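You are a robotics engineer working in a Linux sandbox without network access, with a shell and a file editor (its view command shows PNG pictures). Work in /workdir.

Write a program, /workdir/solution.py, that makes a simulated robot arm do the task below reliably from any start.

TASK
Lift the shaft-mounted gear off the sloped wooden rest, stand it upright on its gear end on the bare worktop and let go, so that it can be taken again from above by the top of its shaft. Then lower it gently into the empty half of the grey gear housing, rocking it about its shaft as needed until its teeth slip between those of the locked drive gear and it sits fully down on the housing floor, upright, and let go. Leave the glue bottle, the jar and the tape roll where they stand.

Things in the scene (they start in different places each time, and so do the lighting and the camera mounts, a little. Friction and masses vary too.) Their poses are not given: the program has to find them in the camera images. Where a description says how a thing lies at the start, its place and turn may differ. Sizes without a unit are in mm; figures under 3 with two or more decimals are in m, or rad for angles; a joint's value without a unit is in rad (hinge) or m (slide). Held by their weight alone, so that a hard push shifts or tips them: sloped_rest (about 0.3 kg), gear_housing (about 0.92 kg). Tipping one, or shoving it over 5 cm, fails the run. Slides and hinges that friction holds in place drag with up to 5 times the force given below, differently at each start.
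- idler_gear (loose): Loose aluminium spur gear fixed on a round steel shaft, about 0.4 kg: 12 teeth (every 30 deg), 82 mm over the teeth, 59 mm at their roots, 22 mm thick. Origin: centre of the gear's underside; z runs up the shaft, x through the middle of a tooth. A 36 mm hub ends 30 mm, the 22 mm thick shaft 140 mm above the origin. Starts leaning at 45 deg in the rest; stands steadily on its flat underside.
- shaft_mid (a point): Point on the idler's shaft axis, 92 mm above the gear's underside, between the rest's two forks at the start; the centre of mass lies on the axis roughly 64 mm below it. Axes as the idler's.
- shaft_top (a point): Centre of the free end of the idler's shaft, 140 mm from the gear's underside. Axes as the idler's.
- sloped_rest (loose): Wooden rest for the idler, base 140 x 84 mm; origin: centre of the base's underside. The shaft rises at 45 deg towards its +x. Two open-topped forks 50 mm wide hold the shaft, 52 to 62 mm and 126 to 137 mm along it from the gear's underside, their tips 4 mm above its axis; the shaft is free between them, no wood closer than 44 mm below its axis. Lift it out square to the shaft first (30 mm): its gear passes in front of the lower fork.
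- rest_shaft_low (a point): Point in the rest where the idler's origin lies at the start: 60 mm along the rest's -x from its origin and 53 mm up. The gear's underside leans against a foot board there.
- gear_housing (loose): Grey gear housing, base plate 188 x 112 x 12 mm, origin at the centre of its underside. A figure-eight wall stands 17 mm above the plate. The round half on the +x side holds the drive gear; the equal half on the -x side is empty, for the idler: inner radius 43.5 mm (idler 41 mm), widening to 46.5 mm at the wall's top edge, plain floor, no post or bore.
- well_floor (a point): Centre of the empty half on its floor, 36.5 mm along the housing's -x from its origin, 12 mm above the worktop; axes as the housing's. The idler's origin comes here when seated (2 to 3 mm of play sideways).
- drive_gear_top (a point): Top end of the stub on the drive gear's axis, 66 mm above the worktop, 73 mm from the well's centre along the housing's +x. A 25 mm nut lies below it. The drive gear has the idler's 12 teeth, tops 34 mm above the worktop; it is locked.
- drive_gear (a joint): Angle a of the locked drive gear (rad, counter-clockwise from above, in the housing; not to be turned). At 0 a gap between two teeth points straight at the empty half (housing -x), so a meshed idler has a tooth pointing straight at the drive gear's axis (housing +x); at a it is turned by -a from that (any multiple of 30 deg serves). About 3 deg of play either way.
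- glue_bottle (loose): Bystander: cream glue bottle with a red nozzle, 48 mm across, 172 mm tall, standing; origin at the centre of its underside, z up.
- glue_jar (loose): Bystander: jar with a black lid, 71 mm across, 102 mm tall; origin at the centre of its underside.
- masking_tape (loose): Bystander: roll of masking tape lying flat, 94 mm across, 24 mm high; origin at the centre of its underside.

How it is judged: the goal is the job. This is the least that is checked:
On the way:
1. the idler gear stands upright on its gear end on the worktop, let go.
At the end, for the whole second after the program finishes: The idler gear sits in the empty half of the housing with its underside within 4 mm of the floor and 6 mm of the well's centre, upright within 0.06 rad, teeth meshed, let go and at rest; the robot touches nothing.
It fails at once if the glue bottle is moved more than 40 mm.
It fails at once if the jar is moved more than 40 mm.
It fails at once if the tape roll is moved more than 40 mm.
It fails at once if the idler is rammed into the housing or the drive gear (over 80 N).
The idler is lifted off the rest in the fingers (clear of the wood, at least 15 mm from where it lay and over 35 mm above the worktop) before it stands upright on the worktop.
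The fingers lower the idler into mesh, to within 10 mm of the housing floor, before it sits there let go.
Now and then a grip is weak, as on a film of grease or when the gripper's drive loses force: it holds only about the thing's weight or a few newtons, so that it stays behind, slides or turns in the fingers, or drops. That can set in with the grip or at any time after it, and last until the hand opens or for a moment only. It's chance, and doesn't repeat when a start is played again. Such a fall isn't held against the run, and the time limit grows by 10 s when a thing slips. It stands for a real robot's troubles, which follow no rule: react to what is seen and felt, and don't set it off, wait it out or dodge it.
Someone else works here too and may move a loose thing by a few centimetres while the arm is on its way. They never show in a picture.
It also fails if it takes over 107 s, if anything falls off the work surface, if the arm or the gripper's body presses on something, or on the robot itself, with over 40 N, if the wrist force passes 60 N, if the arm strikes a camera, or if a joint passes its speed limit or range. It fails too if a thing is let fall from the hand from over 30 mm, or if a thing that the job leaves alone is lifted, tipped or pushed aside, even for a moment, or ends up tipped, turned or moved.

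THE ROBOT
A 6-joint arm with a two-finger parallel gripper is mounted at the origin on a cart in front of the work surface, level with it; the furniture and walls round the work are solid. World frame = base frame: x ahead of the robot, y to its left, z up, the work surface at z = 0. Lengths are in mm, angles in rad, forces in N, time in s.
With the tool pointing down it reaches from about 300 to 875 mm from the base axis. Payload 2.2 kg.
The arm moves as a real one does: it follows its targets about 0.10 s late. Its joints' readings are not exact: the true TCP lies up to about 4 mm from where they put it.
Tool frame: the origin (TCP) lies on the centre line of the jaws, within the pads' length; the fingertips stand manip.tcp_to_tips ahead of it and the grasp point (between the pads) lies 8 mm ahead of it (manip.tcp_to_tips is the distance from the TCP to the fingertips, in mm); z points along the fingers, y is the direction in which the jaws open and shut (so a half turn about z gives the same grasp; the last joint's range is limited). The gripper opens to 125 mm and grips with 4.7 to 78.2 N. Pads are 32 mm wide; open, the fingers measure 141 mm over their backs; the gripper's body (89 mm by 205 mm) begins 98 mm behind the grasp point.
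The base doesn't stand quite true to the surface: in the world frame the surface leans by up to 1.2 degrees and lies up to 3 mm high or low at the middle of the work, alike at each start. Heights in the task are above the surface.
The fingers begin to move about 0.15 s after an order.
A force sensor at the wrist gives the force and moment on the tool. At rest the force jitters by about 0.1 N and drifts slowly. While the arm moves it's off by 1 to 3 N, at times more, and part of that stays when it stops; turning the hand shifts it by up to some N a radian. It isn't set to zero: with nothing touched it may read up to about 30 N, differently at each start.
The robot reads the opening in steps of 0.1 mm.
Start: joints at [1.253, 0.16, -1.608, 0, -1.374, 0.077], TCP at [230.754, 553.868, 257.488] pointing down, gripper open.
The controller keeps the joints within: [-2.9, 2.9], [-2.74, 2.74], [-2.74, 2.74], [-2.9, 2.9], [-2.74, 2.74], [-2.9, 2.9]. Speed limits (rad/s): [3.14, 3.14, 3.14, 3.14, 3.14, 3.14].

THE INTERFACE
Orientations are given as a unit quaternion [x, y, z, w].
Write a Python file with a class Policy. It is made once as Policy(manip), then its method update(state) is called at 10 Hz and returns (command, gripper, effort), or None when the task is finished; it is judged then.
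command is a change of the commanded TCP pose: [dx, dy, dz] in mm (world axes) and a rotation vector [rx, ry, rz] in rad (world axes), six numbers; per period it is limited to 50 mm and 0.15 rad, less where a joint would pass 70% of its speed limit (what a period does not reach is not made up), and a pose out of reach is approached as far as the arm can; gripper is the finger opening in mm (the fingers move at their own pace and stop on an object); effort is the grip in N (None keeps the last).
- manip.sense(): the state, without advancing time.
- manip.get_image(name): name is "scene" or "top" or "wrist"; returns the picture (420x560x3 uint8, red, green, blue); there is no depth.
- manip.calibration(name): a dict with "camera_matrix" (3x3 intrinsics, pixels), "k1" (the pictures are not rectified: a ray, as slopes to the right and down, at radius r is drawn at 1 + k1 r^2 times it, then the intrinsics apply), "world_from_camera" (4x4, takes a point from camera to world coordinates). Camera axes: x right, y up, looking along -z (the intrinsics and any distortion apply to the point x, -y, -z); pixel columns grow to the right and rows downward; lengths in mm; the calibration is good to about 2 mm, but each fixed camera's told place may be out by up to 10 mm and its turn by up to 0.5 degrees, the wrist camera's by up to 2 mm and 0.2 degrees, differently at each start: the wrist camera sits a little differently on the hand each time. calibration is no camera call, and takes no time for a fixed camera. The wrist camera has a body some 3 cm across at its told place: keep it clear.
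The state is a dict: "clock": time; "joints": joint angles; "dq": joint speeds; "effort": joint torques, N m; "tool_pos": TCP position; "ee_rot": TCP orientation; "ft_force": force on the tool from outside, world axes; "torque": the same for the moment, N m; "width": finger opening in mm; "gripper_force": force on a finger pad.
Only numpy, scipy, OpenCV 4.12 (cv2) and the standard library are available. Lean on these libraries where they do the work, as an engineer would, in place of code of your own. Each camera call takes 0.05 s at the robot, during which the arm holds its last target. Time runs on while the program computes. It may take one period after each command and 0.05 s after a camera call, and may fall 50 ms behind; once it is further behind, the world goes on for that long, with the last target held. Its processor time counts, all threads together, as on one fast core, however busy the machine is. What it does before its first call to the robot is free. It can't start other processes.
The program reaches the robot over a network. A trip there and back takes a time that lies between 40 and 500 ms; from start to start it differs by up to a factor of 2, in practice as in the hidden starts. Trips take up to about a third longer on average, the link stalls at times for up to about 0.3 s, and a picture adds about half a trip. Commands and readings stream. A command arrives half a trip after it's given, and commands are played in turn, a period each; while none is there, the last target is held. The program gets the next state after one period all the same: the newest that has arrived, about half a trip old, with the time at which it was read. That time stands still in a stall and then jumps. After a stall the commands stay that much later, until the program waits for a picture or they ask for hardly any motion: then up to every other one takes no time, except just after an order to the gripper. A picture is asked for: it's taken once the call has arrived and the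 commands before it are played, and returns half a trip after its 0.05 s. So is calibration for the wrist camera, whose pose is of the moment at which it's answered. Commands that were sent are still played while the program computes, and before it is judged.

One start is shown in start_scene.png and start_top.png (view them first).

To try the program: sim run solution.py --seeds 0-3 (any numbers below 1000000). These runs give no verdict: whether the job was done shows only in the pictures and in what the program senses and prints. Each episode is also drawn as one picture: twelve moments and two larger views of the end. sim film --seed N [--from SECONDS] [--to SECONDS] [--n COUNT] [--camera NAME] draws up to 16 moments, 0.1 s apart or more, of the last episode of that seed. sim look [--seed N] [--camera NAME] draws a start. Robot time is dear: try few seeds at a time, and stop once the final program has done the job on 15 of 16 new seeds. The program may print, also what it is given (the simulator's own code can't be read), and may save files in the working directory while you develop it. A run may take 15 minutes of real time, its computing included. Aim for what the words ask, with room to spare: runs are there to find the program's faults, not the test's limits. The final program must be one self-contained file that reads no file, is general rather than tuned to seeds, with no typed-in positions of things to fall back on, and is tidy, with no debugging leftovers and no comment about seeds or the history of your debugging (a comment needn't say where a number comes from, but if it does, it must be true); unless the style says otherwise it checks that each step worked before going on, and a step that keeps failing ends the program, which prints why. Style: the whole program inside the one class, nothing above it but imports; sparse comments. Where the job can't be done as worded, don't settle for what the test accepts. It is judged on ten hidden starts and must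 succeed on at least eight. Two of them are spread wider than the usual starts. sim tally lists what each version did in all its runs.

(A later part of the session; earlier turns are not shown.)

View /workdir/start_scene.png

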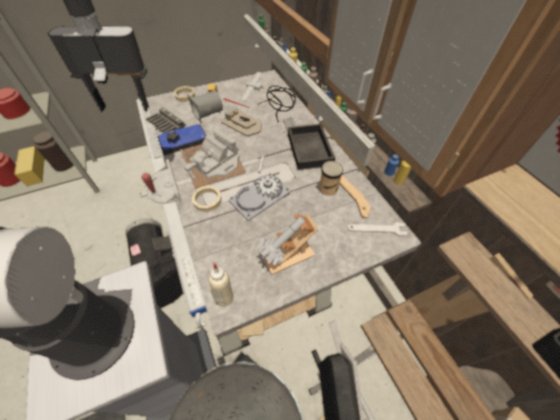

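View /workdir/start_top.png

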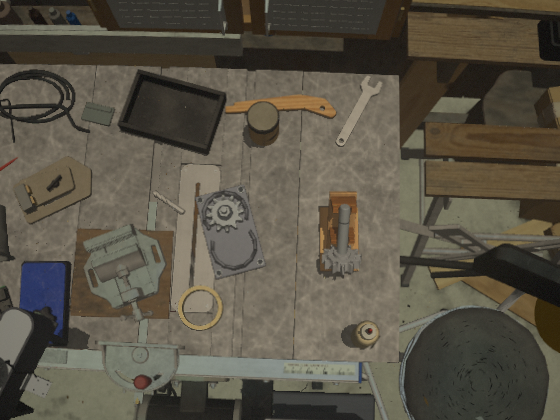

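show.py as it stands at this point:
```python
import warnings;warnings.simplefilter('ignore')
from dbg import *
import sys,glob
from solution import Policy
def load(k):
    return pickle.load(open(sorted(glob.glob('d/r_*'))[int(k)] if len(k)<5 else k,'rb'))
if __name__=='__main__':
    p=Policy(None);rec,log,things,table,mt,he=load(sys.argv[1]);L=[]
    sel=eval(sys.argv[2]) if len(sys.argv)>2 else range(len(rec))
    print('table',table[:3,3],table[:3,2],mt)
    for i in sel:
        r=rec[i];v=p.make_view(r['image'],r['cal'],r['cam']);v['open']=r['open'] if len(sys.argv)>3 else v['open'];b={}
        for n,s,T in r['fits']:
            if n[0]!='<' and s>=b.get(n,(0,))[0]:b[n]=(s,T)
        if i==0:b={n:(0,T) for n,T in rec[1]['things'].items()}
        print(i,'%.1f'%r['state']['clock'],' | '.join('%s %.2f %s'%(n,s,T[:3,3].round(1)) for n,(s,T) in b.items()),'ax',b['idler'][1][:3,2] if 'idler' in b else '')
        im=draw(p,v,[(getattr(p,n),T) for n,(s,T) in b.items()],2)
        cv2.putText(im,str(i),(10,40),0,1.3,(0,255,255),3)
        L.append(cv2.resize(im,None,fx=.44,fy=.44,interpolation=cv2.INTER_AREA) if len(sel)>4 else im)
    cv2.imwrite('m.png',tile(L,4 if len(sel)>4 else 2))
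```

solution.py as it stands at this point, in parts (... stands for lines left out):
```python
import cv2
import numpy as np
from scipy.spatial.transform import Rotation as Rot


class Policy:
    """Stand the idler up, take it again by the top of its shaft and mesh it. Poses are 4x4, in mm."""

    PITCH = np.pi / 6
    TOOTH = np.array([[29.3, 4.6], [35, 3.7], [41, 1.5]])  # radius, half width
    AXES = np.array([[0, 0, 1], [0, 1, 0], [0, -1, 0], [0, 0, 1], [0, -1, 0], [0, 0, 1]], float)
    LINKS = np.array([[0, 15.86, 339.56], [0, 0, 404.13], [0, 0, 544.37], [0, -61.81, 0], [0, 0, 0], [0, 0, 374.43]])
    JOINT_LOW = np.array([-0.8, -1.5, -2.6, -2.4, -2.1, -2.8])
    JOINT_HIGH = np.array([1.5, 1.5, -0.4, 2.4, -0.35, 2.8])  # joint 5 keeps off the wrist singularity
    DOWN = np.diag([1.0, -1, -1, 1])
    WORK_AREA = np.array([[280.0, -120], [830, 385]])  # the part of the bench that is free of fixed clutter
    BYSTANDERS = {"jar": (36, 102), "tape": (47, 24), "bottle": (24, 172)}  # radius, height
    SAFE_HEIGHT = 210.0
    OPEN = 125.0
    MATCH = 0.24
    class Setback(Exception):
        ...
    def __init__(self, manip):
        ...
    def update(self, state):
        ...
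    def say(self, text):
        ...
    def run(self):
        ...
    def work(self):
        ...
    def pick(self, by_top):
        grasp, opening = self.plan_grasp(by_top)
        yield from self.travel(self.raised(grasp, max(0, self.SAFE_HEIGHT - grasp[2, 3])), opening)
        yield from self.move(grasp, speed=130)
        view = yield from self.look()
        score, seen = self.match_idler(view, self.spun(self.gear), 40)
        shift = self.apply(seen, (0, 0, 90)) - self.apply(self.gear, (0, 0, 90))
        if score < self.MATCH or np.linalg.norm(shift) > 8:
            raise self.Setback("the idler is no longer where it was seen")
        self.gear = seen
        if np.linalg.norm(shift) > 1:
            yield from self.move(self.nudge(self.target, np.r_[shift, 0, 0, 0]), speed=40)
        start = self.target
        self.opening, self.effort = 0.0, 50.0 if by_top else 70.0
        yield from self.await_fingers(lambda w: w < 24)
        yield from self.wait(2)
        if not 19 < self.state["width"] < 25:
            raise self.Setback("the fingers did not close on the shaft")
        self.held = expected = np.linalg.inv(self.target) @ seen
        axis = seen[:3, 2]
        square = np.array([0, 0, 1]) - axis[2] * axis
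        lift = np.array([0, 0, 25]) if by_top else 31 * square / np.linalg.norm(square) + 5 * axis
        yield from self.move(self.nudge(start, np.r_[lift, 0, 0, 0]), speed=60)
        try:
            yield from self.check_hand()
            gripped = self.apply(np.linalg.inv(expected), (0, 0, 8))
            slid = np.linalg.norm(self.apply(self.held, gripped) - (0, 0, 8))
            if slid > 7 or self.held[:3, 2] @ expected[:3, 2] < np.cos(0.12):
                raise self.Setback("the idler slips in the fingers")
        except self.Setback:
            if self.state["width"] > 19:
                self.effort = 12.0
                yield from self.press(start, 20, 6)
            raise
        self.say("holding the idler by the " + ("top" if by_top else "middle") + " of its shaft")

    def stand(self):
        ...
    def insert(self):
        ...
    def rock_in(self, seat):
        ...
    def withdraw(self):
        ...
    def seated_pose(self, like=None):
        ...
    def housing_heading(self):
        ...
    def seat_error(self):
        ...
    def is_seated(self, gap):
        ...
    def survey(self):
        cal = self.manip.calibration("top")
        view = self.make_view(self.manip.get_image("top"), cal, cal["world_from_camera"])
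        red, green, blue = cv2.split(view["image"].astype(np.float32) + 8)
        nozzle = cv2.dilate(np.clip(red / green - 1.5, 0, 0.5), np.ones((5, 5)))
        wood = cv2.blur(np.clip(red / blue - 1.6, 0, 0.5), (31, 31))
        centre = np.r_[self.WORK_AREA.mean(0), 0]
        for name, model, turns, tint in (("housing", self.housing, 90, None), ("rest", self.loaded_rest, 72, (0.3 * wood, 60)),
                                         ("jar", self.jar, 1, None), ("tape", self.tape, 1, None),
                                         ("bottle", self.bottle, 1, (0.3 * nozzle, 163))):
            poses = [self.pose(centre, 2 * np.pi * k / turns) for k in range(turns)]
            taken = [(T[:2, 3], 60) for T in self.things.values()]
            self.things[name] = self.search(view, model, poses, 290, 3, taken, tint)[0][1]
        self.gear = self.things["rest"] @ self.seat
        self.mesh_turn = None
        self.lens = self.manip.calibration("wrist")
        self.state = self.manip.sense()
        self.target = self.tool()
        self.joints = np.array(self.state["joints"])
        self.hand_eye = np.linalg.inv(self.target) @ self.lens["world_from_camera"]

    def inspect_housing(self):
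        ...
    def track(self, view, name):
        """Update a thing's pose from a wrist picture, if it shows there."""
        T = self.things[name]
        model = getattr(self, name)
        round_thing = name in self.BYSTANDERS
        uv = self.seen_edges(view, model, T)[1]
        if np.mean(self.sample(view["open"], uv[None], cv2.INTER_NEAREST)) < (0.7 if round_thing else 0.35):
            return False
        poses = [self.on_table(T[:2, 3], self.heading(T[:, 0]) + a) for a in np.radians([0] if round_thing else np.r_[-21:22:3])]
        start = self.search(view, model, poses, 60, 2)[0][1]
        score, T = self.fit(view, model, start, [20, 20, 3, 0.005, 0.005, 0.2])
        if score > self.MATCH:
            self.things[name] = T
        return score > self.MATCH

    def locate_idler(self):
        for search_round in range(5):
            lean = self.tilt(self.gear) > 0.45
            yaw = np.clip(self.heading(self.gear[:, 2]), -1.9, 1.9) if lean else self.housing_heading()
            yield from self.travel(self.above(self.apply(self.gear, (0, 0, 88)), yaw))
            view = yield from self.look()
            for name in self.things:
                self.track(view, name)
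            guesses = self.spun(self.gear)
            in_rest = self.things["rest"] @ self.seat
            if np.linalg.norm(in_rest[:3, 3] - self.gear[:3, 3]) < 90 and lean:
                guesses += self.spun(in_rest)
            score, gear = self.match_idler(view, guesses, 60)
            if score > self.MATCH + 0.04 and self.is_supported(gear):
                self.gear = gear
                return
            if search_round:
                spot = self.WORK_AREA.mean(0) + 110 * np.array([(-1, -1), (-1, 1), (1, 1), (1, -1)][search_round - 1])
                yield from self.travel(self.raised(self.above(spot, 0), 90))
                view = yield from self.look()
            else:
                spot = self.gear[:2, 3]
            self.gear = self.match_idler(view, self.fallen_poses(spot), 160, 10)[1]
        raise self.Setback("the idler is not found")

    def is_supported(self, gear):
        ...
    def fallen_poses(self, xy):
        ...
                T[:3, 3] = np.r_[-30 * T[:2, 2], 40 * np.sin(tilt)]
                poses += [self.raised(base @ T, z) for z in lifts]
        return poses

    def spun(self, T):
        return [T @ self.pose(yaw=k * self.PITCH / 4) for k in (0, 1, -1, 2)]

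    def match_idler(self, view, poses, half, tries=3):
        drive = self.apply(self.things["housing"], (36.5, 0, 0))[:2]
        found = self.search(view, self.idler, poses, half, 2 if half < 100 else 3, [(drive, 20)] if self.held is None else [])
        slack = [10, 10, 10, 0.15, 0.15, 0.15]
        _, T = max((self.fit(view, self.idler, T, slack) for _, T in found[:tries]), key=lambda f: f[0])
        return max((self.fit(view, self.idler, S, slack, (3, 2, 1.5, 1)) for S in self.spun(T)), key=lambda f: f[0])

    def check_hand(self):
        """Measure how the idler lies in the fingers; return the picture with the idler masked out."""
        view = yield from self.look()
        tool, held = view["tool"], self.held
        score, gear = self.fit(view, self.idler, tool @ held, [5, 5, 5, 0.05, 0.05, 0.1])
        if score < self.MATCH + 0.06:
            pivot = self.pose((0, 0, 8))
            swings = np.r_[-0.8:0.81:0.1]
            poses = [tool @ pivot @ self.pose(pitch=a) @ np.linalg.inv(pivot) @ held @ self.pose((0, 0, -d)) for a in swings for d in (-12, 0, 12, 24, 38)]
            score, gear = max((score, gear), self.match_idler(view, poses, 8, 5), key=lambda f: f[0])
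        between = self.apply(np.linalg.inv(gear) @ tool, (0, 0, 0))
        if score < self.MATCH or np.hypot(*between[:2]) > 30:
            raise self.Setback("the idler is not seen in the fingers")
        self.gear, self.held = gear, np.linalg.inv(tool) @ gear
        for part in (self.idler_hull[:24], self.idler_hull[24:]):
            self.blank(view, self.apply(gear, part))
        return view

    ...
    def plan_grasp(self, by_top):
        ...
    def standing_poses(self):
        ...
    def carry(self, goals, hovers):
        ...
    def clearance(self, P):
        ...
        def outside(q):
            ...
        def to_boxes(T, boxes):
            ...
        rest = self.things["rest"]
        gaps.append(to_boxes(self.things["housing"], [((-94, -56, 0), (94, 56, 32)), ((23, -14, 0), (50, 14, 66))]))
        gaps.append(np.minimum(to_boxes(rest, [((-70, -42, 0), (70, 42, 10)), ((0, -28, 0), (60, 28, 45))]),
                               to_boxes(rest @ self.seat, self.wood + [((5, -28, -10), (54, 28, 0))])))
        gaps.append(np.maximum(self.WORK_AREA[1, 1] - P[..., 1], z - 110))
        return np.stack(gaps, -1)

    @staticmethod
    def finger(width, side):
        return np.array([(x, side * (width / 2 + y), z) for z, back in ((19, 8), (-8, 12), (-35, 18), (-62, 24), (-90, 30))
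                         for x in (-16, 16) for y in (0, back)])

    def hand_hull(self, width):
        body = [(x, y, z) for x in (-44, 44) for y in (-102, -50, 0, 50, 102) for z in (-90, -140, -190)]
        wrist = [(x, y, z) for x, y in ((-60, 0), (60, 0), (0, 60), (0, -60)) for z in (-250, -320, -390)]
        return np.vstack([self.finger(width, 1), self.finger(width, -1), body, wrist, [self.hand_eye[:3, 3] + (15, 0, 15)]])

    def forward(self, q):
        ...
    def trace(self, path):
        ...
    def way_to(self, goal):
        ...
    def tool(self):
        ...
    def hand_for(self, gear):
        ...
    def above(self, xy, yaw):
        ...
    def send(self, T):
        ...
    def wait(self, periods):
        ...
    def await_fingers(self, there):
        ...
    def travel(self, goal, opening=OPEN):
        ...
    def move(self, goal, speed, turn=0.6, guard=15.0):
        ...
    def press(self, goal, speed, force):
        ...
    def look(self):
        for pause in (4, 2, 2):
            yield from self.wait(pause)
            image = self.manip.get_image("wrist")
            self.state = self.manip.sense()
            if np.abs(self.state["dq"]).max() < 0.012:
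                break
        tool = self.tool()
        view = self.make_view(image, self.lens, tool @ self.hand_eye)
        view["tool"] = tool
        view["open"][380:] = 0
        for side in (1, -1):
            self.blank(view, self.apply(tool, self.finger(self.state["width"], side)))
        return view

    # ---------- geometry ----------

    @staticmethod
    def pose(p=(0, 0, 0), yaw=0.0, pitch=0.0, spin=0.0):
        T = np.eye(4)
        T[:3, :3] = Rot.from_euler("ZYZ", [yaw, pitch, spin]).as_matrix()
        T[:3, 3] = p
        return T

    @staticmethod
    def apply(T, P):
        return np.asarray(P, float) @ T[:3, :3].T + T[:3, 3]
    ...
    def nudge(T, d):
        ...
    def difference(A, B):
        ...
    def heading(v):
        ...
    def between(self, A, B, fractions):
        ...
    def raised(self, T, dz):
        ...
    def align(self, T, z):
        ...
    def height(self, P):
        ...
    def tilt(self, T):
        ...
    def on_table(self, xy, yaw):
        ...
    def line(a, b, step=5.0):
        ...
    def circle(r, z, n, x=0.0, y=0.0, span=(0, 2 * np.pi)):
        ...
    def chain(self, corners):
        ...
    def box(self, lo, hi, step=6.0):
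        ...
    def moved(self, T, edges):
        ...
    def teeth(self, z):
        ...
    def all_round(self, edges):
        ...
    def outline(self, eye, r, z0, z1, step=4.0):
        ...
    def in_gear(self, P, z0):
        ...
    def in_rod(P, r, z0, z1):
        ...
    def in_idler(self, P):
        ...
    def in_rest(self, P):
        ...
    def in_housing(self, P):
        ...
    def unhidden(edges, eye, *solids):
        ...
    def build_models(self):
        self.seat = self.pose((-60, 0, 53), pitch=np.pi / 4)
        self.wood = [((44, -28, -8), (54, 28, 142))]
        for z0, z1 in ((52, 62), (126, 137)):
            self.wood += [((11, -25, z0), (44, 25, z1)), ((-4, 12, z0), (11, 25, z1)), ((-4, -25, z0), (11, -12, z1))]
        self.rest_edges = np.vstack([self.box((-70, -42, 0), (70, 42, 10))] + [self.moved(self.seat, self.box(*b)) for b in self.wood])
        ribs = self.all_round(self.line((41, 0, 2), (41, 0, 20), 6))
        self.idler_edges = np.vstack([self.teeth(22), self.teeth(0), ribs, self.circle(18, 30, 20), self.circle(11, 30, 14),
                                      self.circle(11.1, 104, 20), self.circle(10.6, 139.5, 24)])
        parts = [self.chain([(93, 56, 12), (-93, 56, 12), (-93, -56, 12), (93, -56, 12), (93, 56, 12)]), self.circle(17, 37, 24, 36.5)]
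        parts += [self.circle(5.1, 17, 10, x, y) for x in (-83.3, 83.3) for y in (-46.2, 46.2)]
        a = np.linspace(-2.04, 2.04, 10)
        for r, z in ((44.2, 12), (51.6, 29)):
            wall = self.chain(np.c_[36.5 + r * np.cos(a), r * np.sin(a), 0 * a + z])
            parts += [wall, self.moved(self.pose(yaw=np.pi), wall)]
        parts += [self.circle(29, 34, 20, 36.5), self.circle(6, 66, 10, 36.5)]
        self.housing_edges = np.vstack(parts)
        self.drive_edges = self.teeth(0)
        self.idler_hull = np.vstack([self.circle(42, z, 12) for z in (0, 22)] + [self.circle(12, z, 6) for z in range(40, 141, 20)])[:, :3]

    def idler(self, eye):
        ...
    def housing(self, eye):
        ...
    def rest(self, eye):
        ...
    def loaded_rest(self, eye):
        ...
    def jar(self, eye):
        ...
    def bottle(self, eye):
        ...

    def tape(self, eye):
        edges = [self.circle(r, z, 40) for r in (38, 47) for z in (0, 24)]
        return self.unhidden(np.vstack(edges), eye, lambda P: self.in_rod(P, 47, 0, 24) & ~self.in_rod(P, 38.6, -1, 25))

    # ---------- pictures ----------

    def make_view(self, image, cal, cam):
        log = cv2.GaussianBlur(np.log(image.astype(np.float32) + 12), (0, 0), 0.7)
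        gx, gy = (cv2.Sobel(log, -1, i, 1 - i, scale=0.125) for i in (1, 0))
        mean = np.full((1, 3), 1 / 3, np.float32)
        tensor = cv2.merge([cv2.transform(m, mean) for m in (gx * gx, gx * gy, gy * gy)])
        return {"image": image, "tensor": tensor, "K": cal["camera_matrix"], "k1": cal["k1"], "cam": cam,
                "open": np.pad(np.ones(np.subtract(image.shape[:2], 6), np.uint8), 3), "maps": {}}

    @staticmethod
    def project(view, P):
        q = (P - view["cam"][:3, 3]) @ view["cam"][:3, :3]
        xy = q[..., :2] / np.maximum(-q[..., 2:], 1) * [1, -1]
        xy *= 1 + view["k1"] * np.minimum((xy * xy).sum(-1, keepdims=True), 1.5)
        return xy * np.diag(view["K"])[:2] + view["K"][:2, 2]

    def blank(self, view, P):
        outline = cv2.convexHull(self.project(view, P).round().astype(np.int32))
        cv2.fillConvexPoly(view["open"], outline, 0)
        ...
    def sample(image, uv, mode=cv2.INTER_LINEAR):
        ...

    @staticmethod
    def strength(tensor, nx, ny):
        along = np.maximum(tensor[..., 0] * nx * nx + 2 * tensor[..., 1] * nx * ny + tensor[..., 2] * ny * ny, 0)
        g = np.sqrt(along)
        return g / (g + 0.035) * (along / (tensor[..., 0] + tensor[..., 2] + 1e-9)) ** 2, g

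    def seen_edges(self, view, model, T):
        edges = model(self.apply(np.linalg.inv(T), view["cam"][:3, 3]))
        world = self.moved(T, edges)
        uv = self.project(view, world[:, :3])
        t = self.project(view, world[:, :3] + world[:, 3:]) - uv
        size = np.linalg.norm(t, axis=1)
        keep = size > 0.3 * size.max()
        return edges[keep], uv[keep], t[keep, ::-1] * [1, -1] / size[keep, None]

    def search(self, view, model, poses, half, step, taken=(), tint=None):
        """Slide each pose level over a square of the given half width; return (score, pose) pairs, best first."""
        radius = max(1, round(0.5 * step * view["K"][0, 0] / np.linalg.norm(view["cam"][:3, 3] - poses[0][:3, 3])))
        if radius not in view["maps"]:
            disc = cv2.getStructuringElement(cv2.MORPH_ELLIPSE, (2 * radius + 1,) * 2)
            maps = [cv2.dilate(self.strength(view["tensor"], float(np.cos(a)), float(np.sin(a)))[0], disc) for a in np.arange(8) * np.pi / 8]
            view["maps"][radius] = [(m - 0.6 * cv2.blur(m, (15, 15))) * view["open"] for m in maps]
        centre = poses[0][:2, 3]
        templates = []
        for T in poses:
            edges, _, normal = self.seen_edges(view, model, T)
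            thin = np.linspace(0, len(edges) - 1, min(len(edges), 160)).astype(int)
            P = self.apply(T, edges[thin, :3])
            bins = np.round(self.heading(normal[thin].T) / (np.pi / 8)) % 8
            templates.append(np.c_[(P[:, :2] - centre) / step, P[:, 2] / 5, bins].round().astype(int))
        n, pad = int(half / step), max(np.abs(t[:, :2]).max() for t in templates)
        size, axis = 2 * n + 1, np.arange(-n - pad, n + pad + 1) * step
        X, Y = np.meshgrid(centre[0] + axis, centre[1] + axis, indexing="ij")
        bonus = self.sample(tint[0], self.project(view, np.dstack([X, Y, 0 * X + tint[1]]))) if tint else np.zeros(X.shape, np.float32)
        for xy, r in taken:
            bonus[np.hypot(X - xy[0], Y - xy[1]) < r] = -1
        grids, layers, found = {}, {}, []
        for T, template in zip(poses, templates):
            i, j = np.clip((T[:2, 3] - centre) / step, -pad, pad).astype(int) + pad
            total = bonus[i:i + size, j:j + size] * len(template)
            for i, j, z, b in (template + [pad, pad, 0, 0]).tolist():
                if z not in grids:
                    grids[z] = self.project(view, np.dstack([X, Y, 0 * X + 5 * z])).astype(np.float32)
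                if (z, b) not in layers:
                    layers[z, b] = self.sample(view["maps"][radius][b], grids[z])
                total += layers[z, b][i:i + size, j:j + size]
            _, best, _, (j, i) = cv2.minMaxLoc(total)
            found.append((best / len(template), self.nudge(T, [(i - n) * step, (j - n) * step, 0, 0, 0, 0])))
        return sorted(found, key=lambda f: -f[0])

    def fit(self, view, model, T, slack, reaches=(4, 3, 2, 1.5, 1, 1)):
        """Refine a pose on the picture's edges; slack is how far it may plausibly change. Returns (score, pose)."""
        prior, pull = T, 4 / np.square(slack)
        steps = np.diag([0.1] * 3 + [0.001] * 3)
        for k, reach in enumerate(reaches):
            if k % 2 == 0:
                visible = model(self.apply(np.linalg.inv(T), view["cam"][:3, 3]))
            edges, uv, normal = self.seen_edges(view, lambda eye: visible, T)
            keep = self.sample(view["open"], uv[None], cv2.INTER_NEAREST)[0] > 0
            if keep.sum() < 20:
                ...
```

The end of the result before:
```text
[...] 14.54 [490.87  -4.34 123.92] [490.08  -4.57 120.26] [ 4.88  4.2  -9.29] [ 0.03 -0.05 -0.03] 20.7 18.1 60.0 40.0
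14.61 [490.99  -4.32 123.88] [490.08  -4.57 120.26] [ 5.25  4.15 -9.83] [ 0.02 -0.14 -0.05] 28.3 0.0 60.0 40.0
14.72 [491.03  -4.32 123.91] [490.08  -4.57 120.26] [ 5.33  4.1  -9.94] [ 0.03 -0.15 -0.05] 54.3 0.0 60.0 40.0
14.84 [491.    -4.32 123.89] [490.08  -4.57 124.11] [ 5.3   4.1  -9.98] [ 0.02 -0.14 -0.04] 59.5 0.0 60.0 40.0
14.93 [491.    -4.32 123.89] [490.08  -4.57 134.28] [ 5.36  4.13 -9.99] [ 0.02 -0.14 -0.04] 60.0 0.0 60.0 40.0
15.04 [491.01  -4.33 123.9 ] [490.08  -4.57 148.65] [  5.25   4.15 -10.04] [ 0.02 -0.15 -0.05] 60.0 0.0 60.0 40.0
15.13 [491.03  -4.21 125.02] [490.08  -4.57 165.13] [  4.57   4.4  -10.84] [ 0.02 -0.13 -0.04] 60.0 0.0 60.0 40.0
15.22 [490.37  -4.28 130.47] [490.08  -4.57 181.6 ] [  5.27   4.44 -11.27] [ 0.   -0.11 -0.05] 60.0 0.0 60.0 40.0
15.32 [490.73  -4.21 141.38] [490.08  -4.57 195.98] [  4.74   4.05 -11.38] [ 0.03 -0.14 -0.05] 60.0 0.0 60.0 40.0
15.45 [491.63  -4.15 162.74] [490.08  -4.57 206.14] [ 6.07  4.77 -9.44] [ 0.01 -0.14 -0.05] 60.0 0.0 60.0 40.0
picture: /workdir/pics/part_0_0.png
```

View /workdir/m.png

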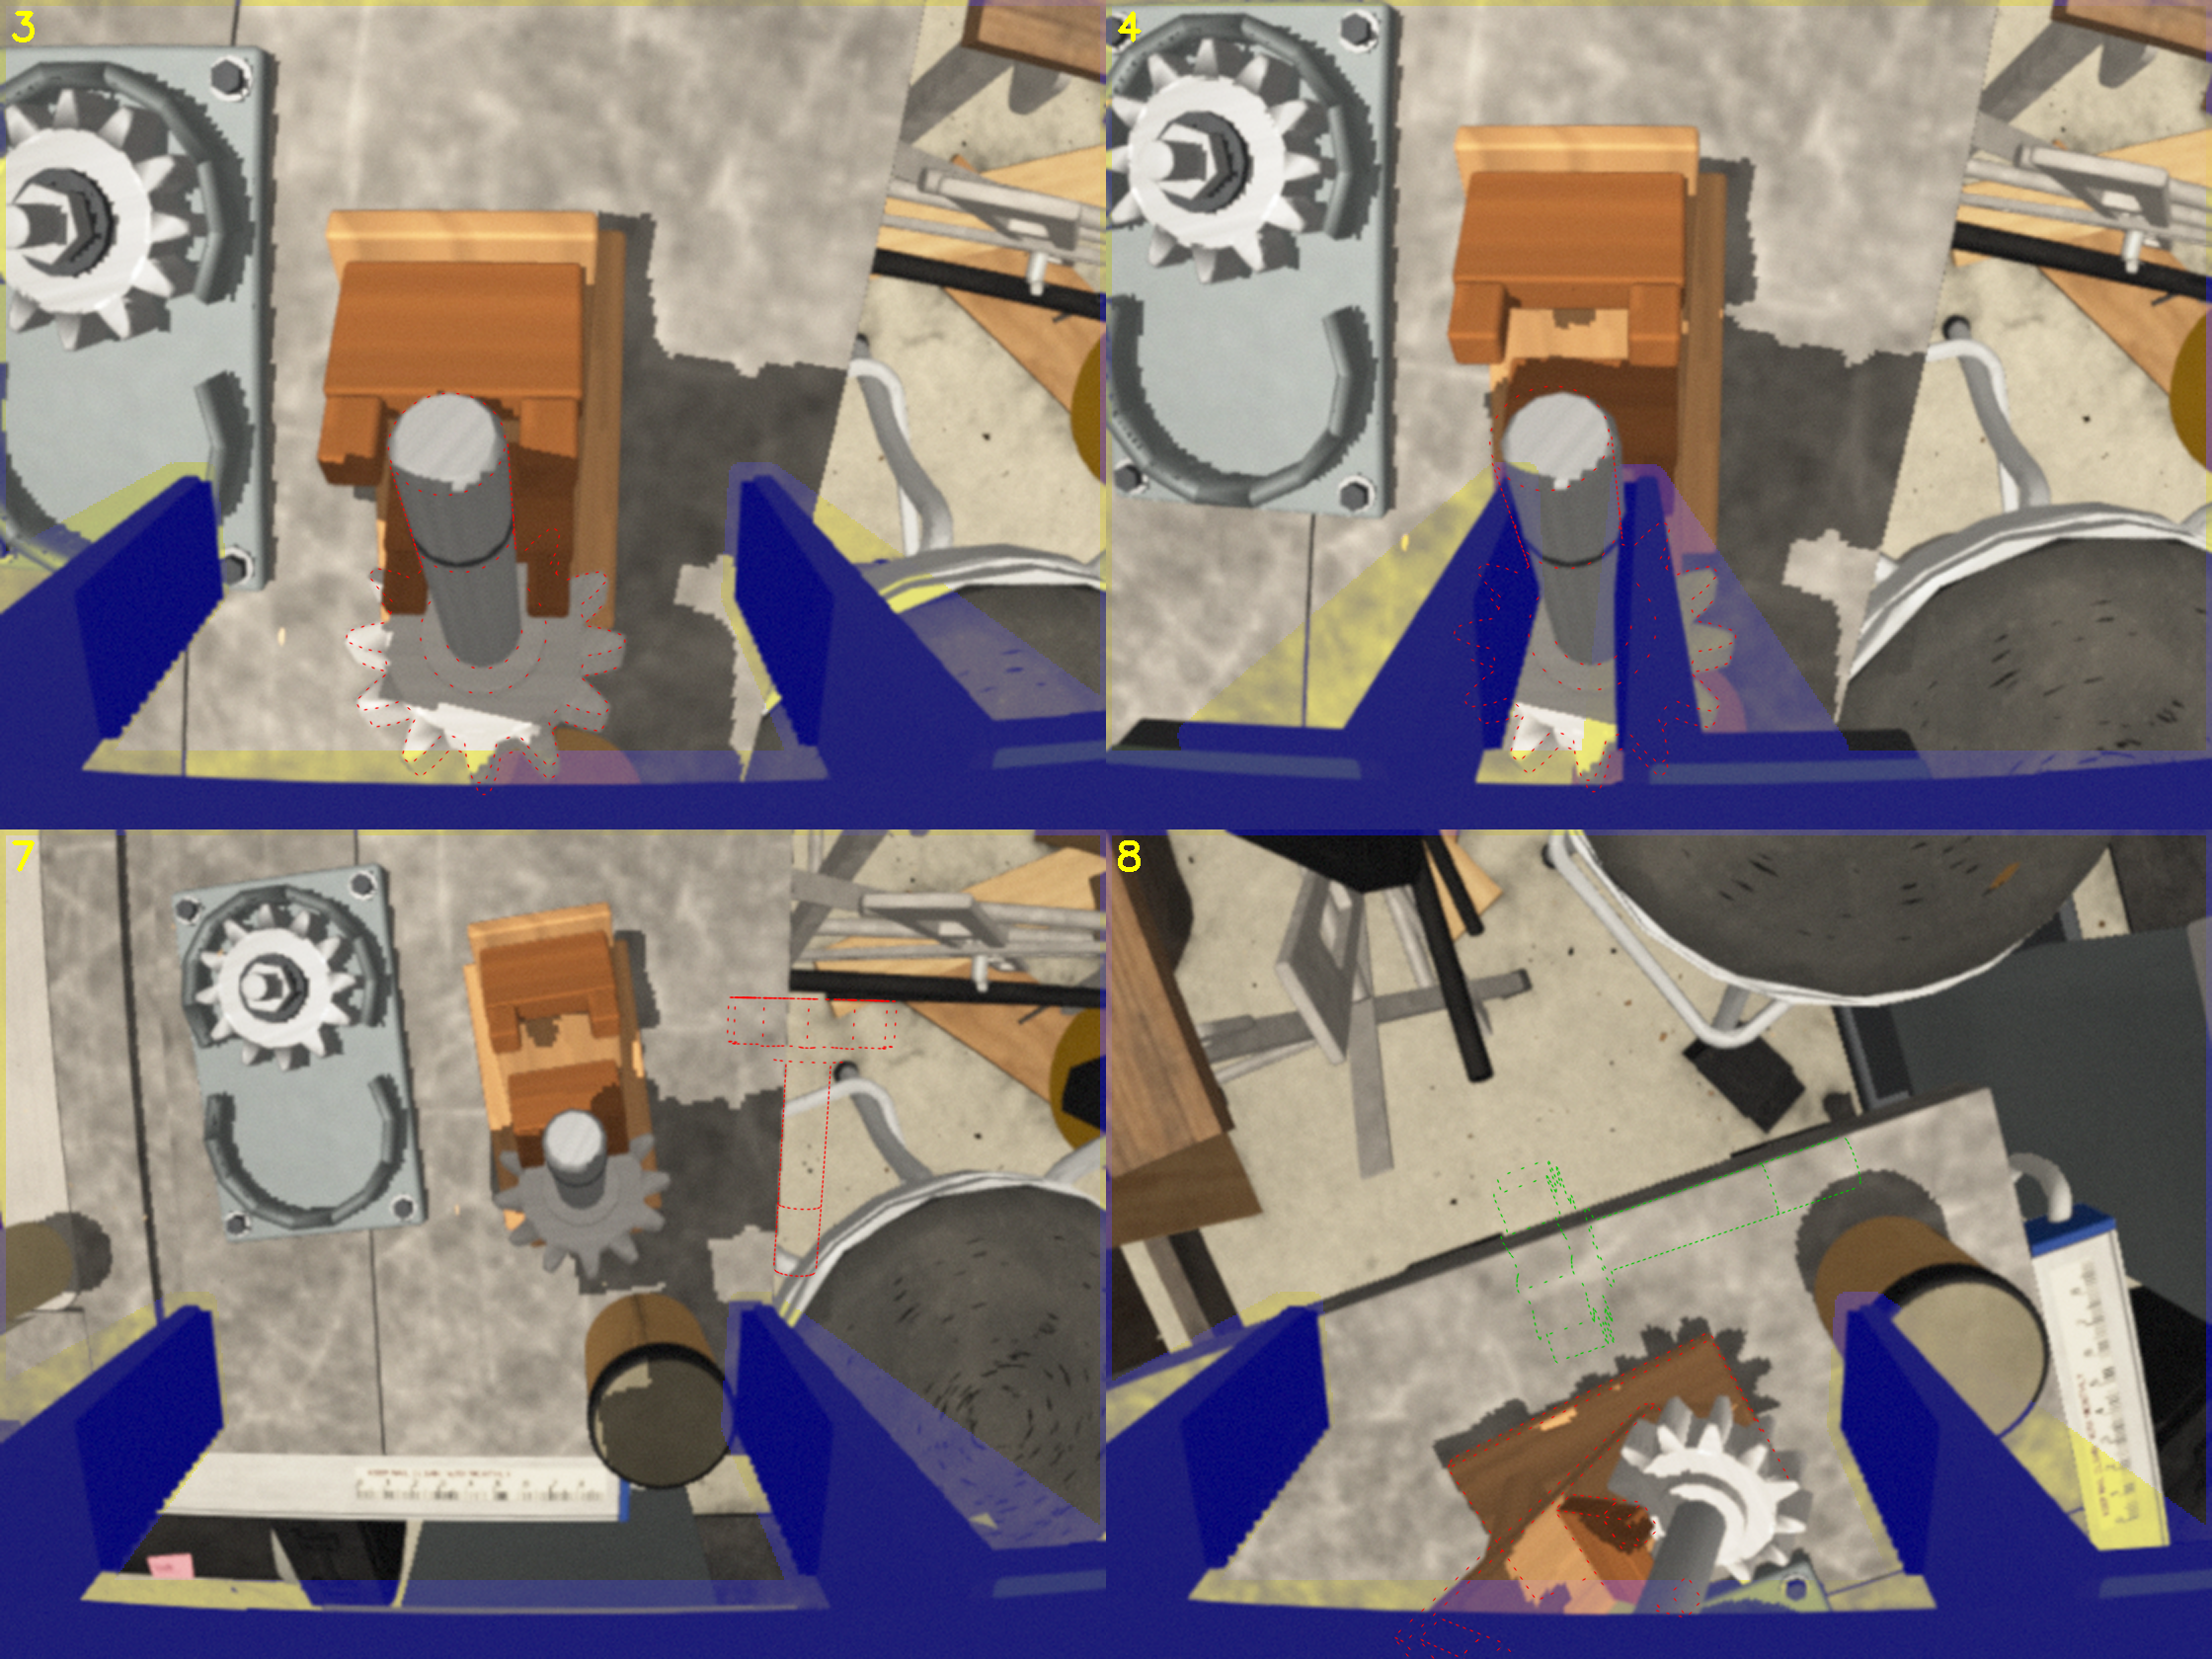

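```bash
cd /workdir; python3 - <<'E'
from show import *
rec,log,*_=load('-1');L=[]
for i in (2,5,7,9,11,16):
    im=cv2.GaussianBlur(rec[i]['image'].astype('f4')+8,(0,0),1);c=np.log(im[...,0]/im[...,2]);print(np.median(c))
    L.append(cv2.applyColorMap(np.clip((c+.05)*255/.25,0,255).astype('u1'),cv2.COLORMAP_JET))
cv2.imwrite('m.png',tile(L,3))
E
```

View /workdir/m.png

```text
0.13820149
0.13819641
0.13871576
0.13734776
0.13844758
0.1386015
```

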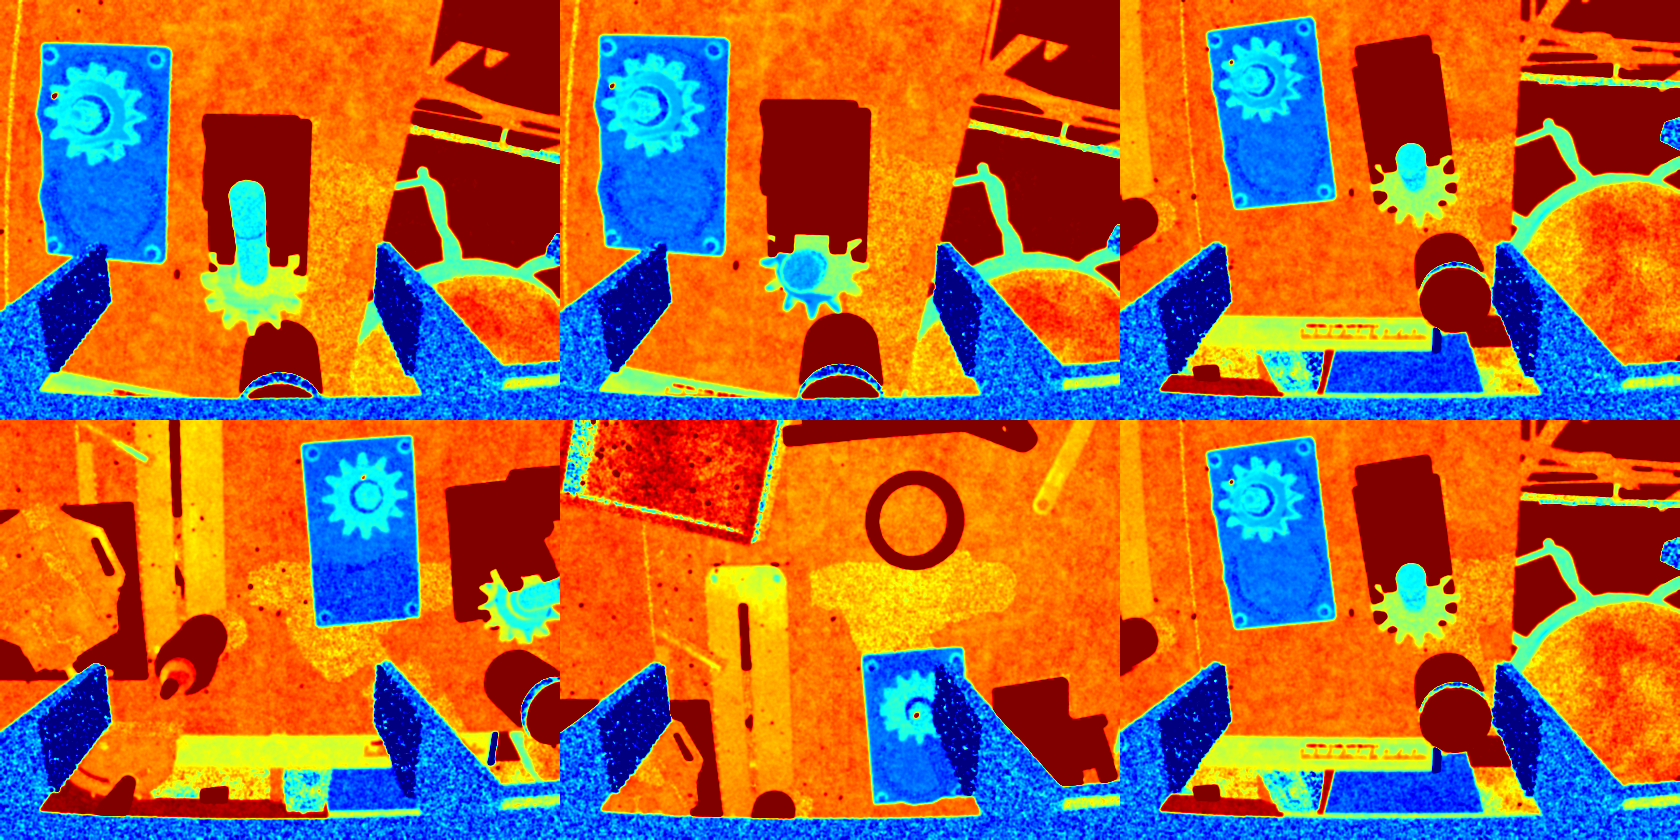

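```bash
cd /workdir; cat > ed.py <<'E'
def rep(*pairs):
    s=open('solution.py').read()
    for a,b in zip(pairs[::2],pairs[1::2]):
        assert s.count(a)==1,(s.count(a),a)
        s=s.replace(a,b)
    open('solution.py','w').write(s)
def fn(name,new):
    import re
    s=open('solution.py').read()
    m=re.search(r'(    @staticmethod\n)?    def %s\(.*?\n(?=\n    (def |@|# -)|\Z)'%name,s,re.S); assert m,name
    open('solution.py','w').write(s[:m.start()]+new.lstrip('\n')+s[m.end():])
E
python3 - <<'E'
from ed import *
fn('make_view','''
    def make_view(self, image, cal, cam):
        log = cv2.GaussianBlur(np.log(image.astype(np.float32) + 12), (0, 0), 0.7)
        warmth = cv2.GaussianBlur(log[..., 0] - log[..., 2], (0, 0), 0.8)  # hardly changed by shadows
        warmth -= np.median(warmth[::4, ::4])
        layers = np.dstack([log, 4 * np.clip(warmth, -0.2, 0.08)])
        gx, gy = (cv2.Sobel(layers, -1, i, 1 - i, scale=0.125) for i in (1, 0))
        mean = np.full((1, 4), 1 / 3, np.float32)
        return {"image": image, "K": cal["camera_matrix"], "k1": cal["k1"], "cam": cam, "maps": {}, "fingers": [],
                "tensor": cv2.merge([cv2.transform(m, mean) for m in (gx * gx, gx * gy, gy * gy)]),
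                "metal": np.clip((-warmth - 0.02) / 0.035, 0, 1),
                "open": np.pad(np.ones(np.subtract(image.shape[:2], 6), np.uint8), 3)}
''')
fn('seen_edges','''
    def seen_edges(self, view, model, T):
        """Model edges with their pixels and image normals, without those that overlap or lie behind a finger."""
        eye = view["cam"][:3, 3]
        edges = model(self.apply(np.linalg.inv(T), eye))
        world = self.moved(T, edges)
        uv = self.project(view, world[:, :3])
        t = self.project(view, world[:, :3] + world[:, 3:]) - uv
        size = np.linalg.norm(t, axis=1)
        cells = np.c_[uv / 2, self.heading(t.T) % np.pi].astype(int) @ [40000, 4, 1]
        keep = np.zeros(len(uv), bool)
        keep[np.unique(cells, return_index=True)[1]] = True
        keep &= size > 0.35 * size.max()
        for faces in view["fingers"]:
            a, b = faces @ np.r_[eye, 1], world[:, :3] @ faces[:, :3].T + faces[:, 3]
            cross = a / (a - b + 1e-9)
            enter = np.where(a > 0, np.where(b < 0, cross, 1), 0).max(1)
            keep &= enter >= np.where((a <= 0) & (b > 0), cross, 1).min(1)
        return edges[keep], uv[keep], t[keep, ::-1] * [1, -1] / size[keep, None]
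''')
fn('search','''
    def search(self, view, model, poses, half, step, taken=(), tint=None):
        """Slide each pose level over a square; tint is a colour map and model points on it. Returns (score, pose), best first."""
        radius = max(1, round(0.5 * step * view["K"][0, 0] / np.linalg.norm(view["cam"][:3, 3] - poses[0][:3, 3])))
        if radius not in view["maps"]:
            disc = cv2.getStructuringElement(cv2.MORPH_ELLIPSE, (2 * radius + 1,) * 2)
            maps = [cv2.dilate(self.strength(view["tensor"], float(np.cos(a)), float(np.sin(a)))[0], disc) for a in np.arange(8) * np.pi / 8]
            view["maps"][radius] = [(m - 0.6 * cv2.blur(m, (15, 15))) * view["open"] for m in maps]
        maps = view["maps"][radius] + ([tint[0] * view["open"]] if tint else [])
        centre = poses[0][:2, 3]
        templates = []
        for T in poses:
            edges, _, normal = self.seen_edges(view, model, T)
            thin = np.linspace(0, len(edges) - 1, 150).astype(int)
            rows = np.c_[edges[thin, :3], np.round(self.heading(normal[thin].T) / (np.pi / 8)) % 8]
            if tint:
                rows = np.vstack([rows, np.c_[np.resize(tint[1], (24, 3)), np.full(24, 8)]])
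            P = self.apply(T, rows[:, :3])
            templates.append(np.c_[(P[:, :2] - centre) / step, P[:, 2] / 5, rows[:, 3]].round().astype(int))
        n, pad = int(half / step), max(np.abs(t[:, :2]).max() for t in templates)
        size, axis = 2 * n + 1, np.arange(-n - pad, n + pad + 1) * step
        X, Y = np.meshgrid(centre[0] + axis, centre[1] + axis, indexing="ij")
        (x0, y0), (x1, y1) = self.WORK_AREA
        barred = (X < x0) | (X > x1 + 60) | (Y < y0) | (Y > y1 + 80)
        for xy, r in taken:
            barred |= np.hypot(X - xy[0], Y - xy[1]) < r
        grids, layers, found = {}, {}, []
        for T, template in zip(poses, templates):
            i, j = np.clip((T[:2, 3] - centre) / step, -pad, pad).astype(int) + pad
            total = barred[i:i + size, j:j + size] * np.float32(-100)
            for i, j, z, b in (template + [pad, pad, 0, 0]).tolist():
                if z not in grids:
                    grids[z] = self.project(view, np.dstack([X, Y, 0 * X + 5 * z])).astype(np.float32)
                if (z, b) not in layers:
                    layers[z, b] = self.sample(maps[b], grids[z])
                total += layers[z, b][i:i + size, j:j + size]
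            _, best, _, (j, i) = cv2.minMaxLoc(total)
            found.append((best / 150, self.nudge(T, [(i - n) * step, (j - n) * step, 0, 0, 0, 0])))
        return sorted(found, key=lambda f: -f[0])
''')
fn('finger','''
    @staticmethod
    def finger(width, side):
        return np.array([(x, side * (width / 2 + y), z) for z in (19, -8, -35, -62, -90) for x in (-16, 16) for y in (0, 8 - z / 15)])
''')
fn('match_idler','''
    def match_idler(self, view, poses, half, tries=3):
        drive = self.apply(self.things["housing"], (36.5, 0, 0))[:2]
        taken = [(drive, 20)] if self.held is None else []
        found = self.search(view, self.idler, poses, half, 2 if half < 100 else 3, taken, (view["metal"], self.idler_core))
        _, T = max((self.fit_idler(view, T) for _, T in found[:tries]), key=lambda f: f[0])
        return max((self.fit_idler(view, S, reaches=(3, 2, 1.5, 1)) for S in self.spun(T)), key=lambda f: f[0])

    def fit_idler(self, view, T, slack=(10, 10, 10, 0.15, 0.15, 0.15), **options):
        score, T = self.fit(view, self.idler, T, slack, **options)
        metal = self.sample(view["metal"], self.project(view, self.apply(T, self.idler_core))[None]).mean()
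        return score * min(1, 0.6 + 0.5 * metal), T
''')
rep('''        self.idler_hull =''','''        self.idler_core = np.vstack([self.circle(22, 14, 12), self.line((0, 0, 35), (0, 0, 135), 8.5)])[:, :3]
        self.idler_hull =''',
'''        view["open"][380:] = 0
        for side in (1, -1):
            self.blank(view, self.apply(tool, self.finger(self.state["width"], side)))
''','''        view["open"][385:] = 0
        for side in (1, -1):
            finger = self.apply(tool, self.finger(self.state["width"] + 2, side))
            if self.held is None:
                self.blank(view, finger)
            else:
                view["fingers"].append(ConvexHull(finger).equations)
''',
'from scipy.spatial.t','from scipy.spatial import ConvexHull\nfrom scipy.spatial.t',
'        tool = self.tool()\n','        tool = self.target = self.tool()\n',
'np.clip(red / green - 1.5, 0, 0.5)','np.clip(2 * red / green - 3, 0, 1)',
'cv2.blur(np.clip(red / blue - 1.6, 0, 0.5), (31, 31))','cv2.blur(np.clip(2 * red / blue - 3.2, 0, 1), (31, 31))',
'(0.3 * wood, 60)','(wood, (0, 0, 60))','(0.3 * nozzle, 163)','(nozzle, (0, 0, 163))',
'self.fit(view, self.idler, tool @ held, [5, 5, 5, 0.05, 0.05, 0.1])','self.fit_idler(view, tool @ held, [5, 5, 5, 0.05, 0.05, 0.1])',
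'''                self.effort = 12.0
                yield from self.press(start, 20, 6)''','''                yield from self.press(start, 12, 3)''')
s=open('devtail.py').read().replace("T,*a):","T,*a,**k):").replace("T,*a);","T,*a,**k);")
open('devtail.py','w').write(s)
E
cat >> show.py <<'E'
def mk(p,r):
    v=p.make_view(r['image'],r['cal'],r['cam']);p.state=r['state'];p.things=dict(r['things']);p.table=r['table'];p.held=r['held'];p.gear=r['gear']
    from scipy.spatial import ConvexHull
    tool=v['tool']=p.tool();v['open'][385:]=0
    for side in (1,-1):
        f=p.apply(tool,p.finger(p.state['width']+2,side))
        if p.held is None:p.blank(v,f)
        else:v['fingers'].append(ConvexHull(f).equations)
    return v
E
cat > t4.py <<'E'
from show import *
p=Policy(None);rec,log,*_=load('0');L=[]
v=mk(p,rec[4]);s,T=p.fit_idler(v,v['tool']@p.held,[5,5,5,.05,.05,.1]);print(s,ps(T));L.append(draw(p,v,[(p.idler,T)],2))
for i,xy in((2,(420,0)),(3,(420,0)),(5,(420,0)),(7,(445,22)),(16,(445,22)),(9,(445,242)),(11,(665,242)),(13,(665,22))):
    v=mk(p,rec[i]);t=time.time();s,T=p.match_idler(v,p.fallen_poses(xy),160,10);print(i,s,ps(T),time.time()-t,p.is_supported(T));L.append(draw(p,v,[(p.idler,T)],2))
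cv2.imwrite('m.png',cv2.resize(tile(L,3),None,fx=.6,fy=.6,interpolation=cv2.INTER_AREA))
E
python3 t4.py
```

View /workdir/m.png

```text
0.45798866388352805 [411.9 -18.1  74.4] [ 9.2 43.9 -1. ]
2 0.215226592162724 [431.4 -17.9  37.6] [20.5 30.7 15.3] 0.533318281173706 True
3 0.1521358461445983 [589.5  98.1  42.2] [-168.    92.    22.4] 0.5070772171020508 True
5 0.21232817041146684 [594.5 119.8  36.6] [-167.2   93.4   21.6] 0.5198714733123779 True
7 0.28212531218842785 [438.8 -16.7  44.9] [21.6 28.  15.9] 0.515772819519043 True
16 0.20770423708771782 [574.1  72.4  29.1] [82.9 91.7  6.4] 0.5183613300323486 True
9 0.25757263490748383 [462.5  97.2  41.1] [ 3.9 93.2  0.7] 0.5125715732574463 True
11 0.22013219691316666 [576.  181.8  28.9] [-152.5   76.8   25. ] 0.5112204551696777 True
13 0.2874071119848568 [609.6 138.3  34.6] [-178.3   75.2   26.5] 0.5115251541137695 True
```

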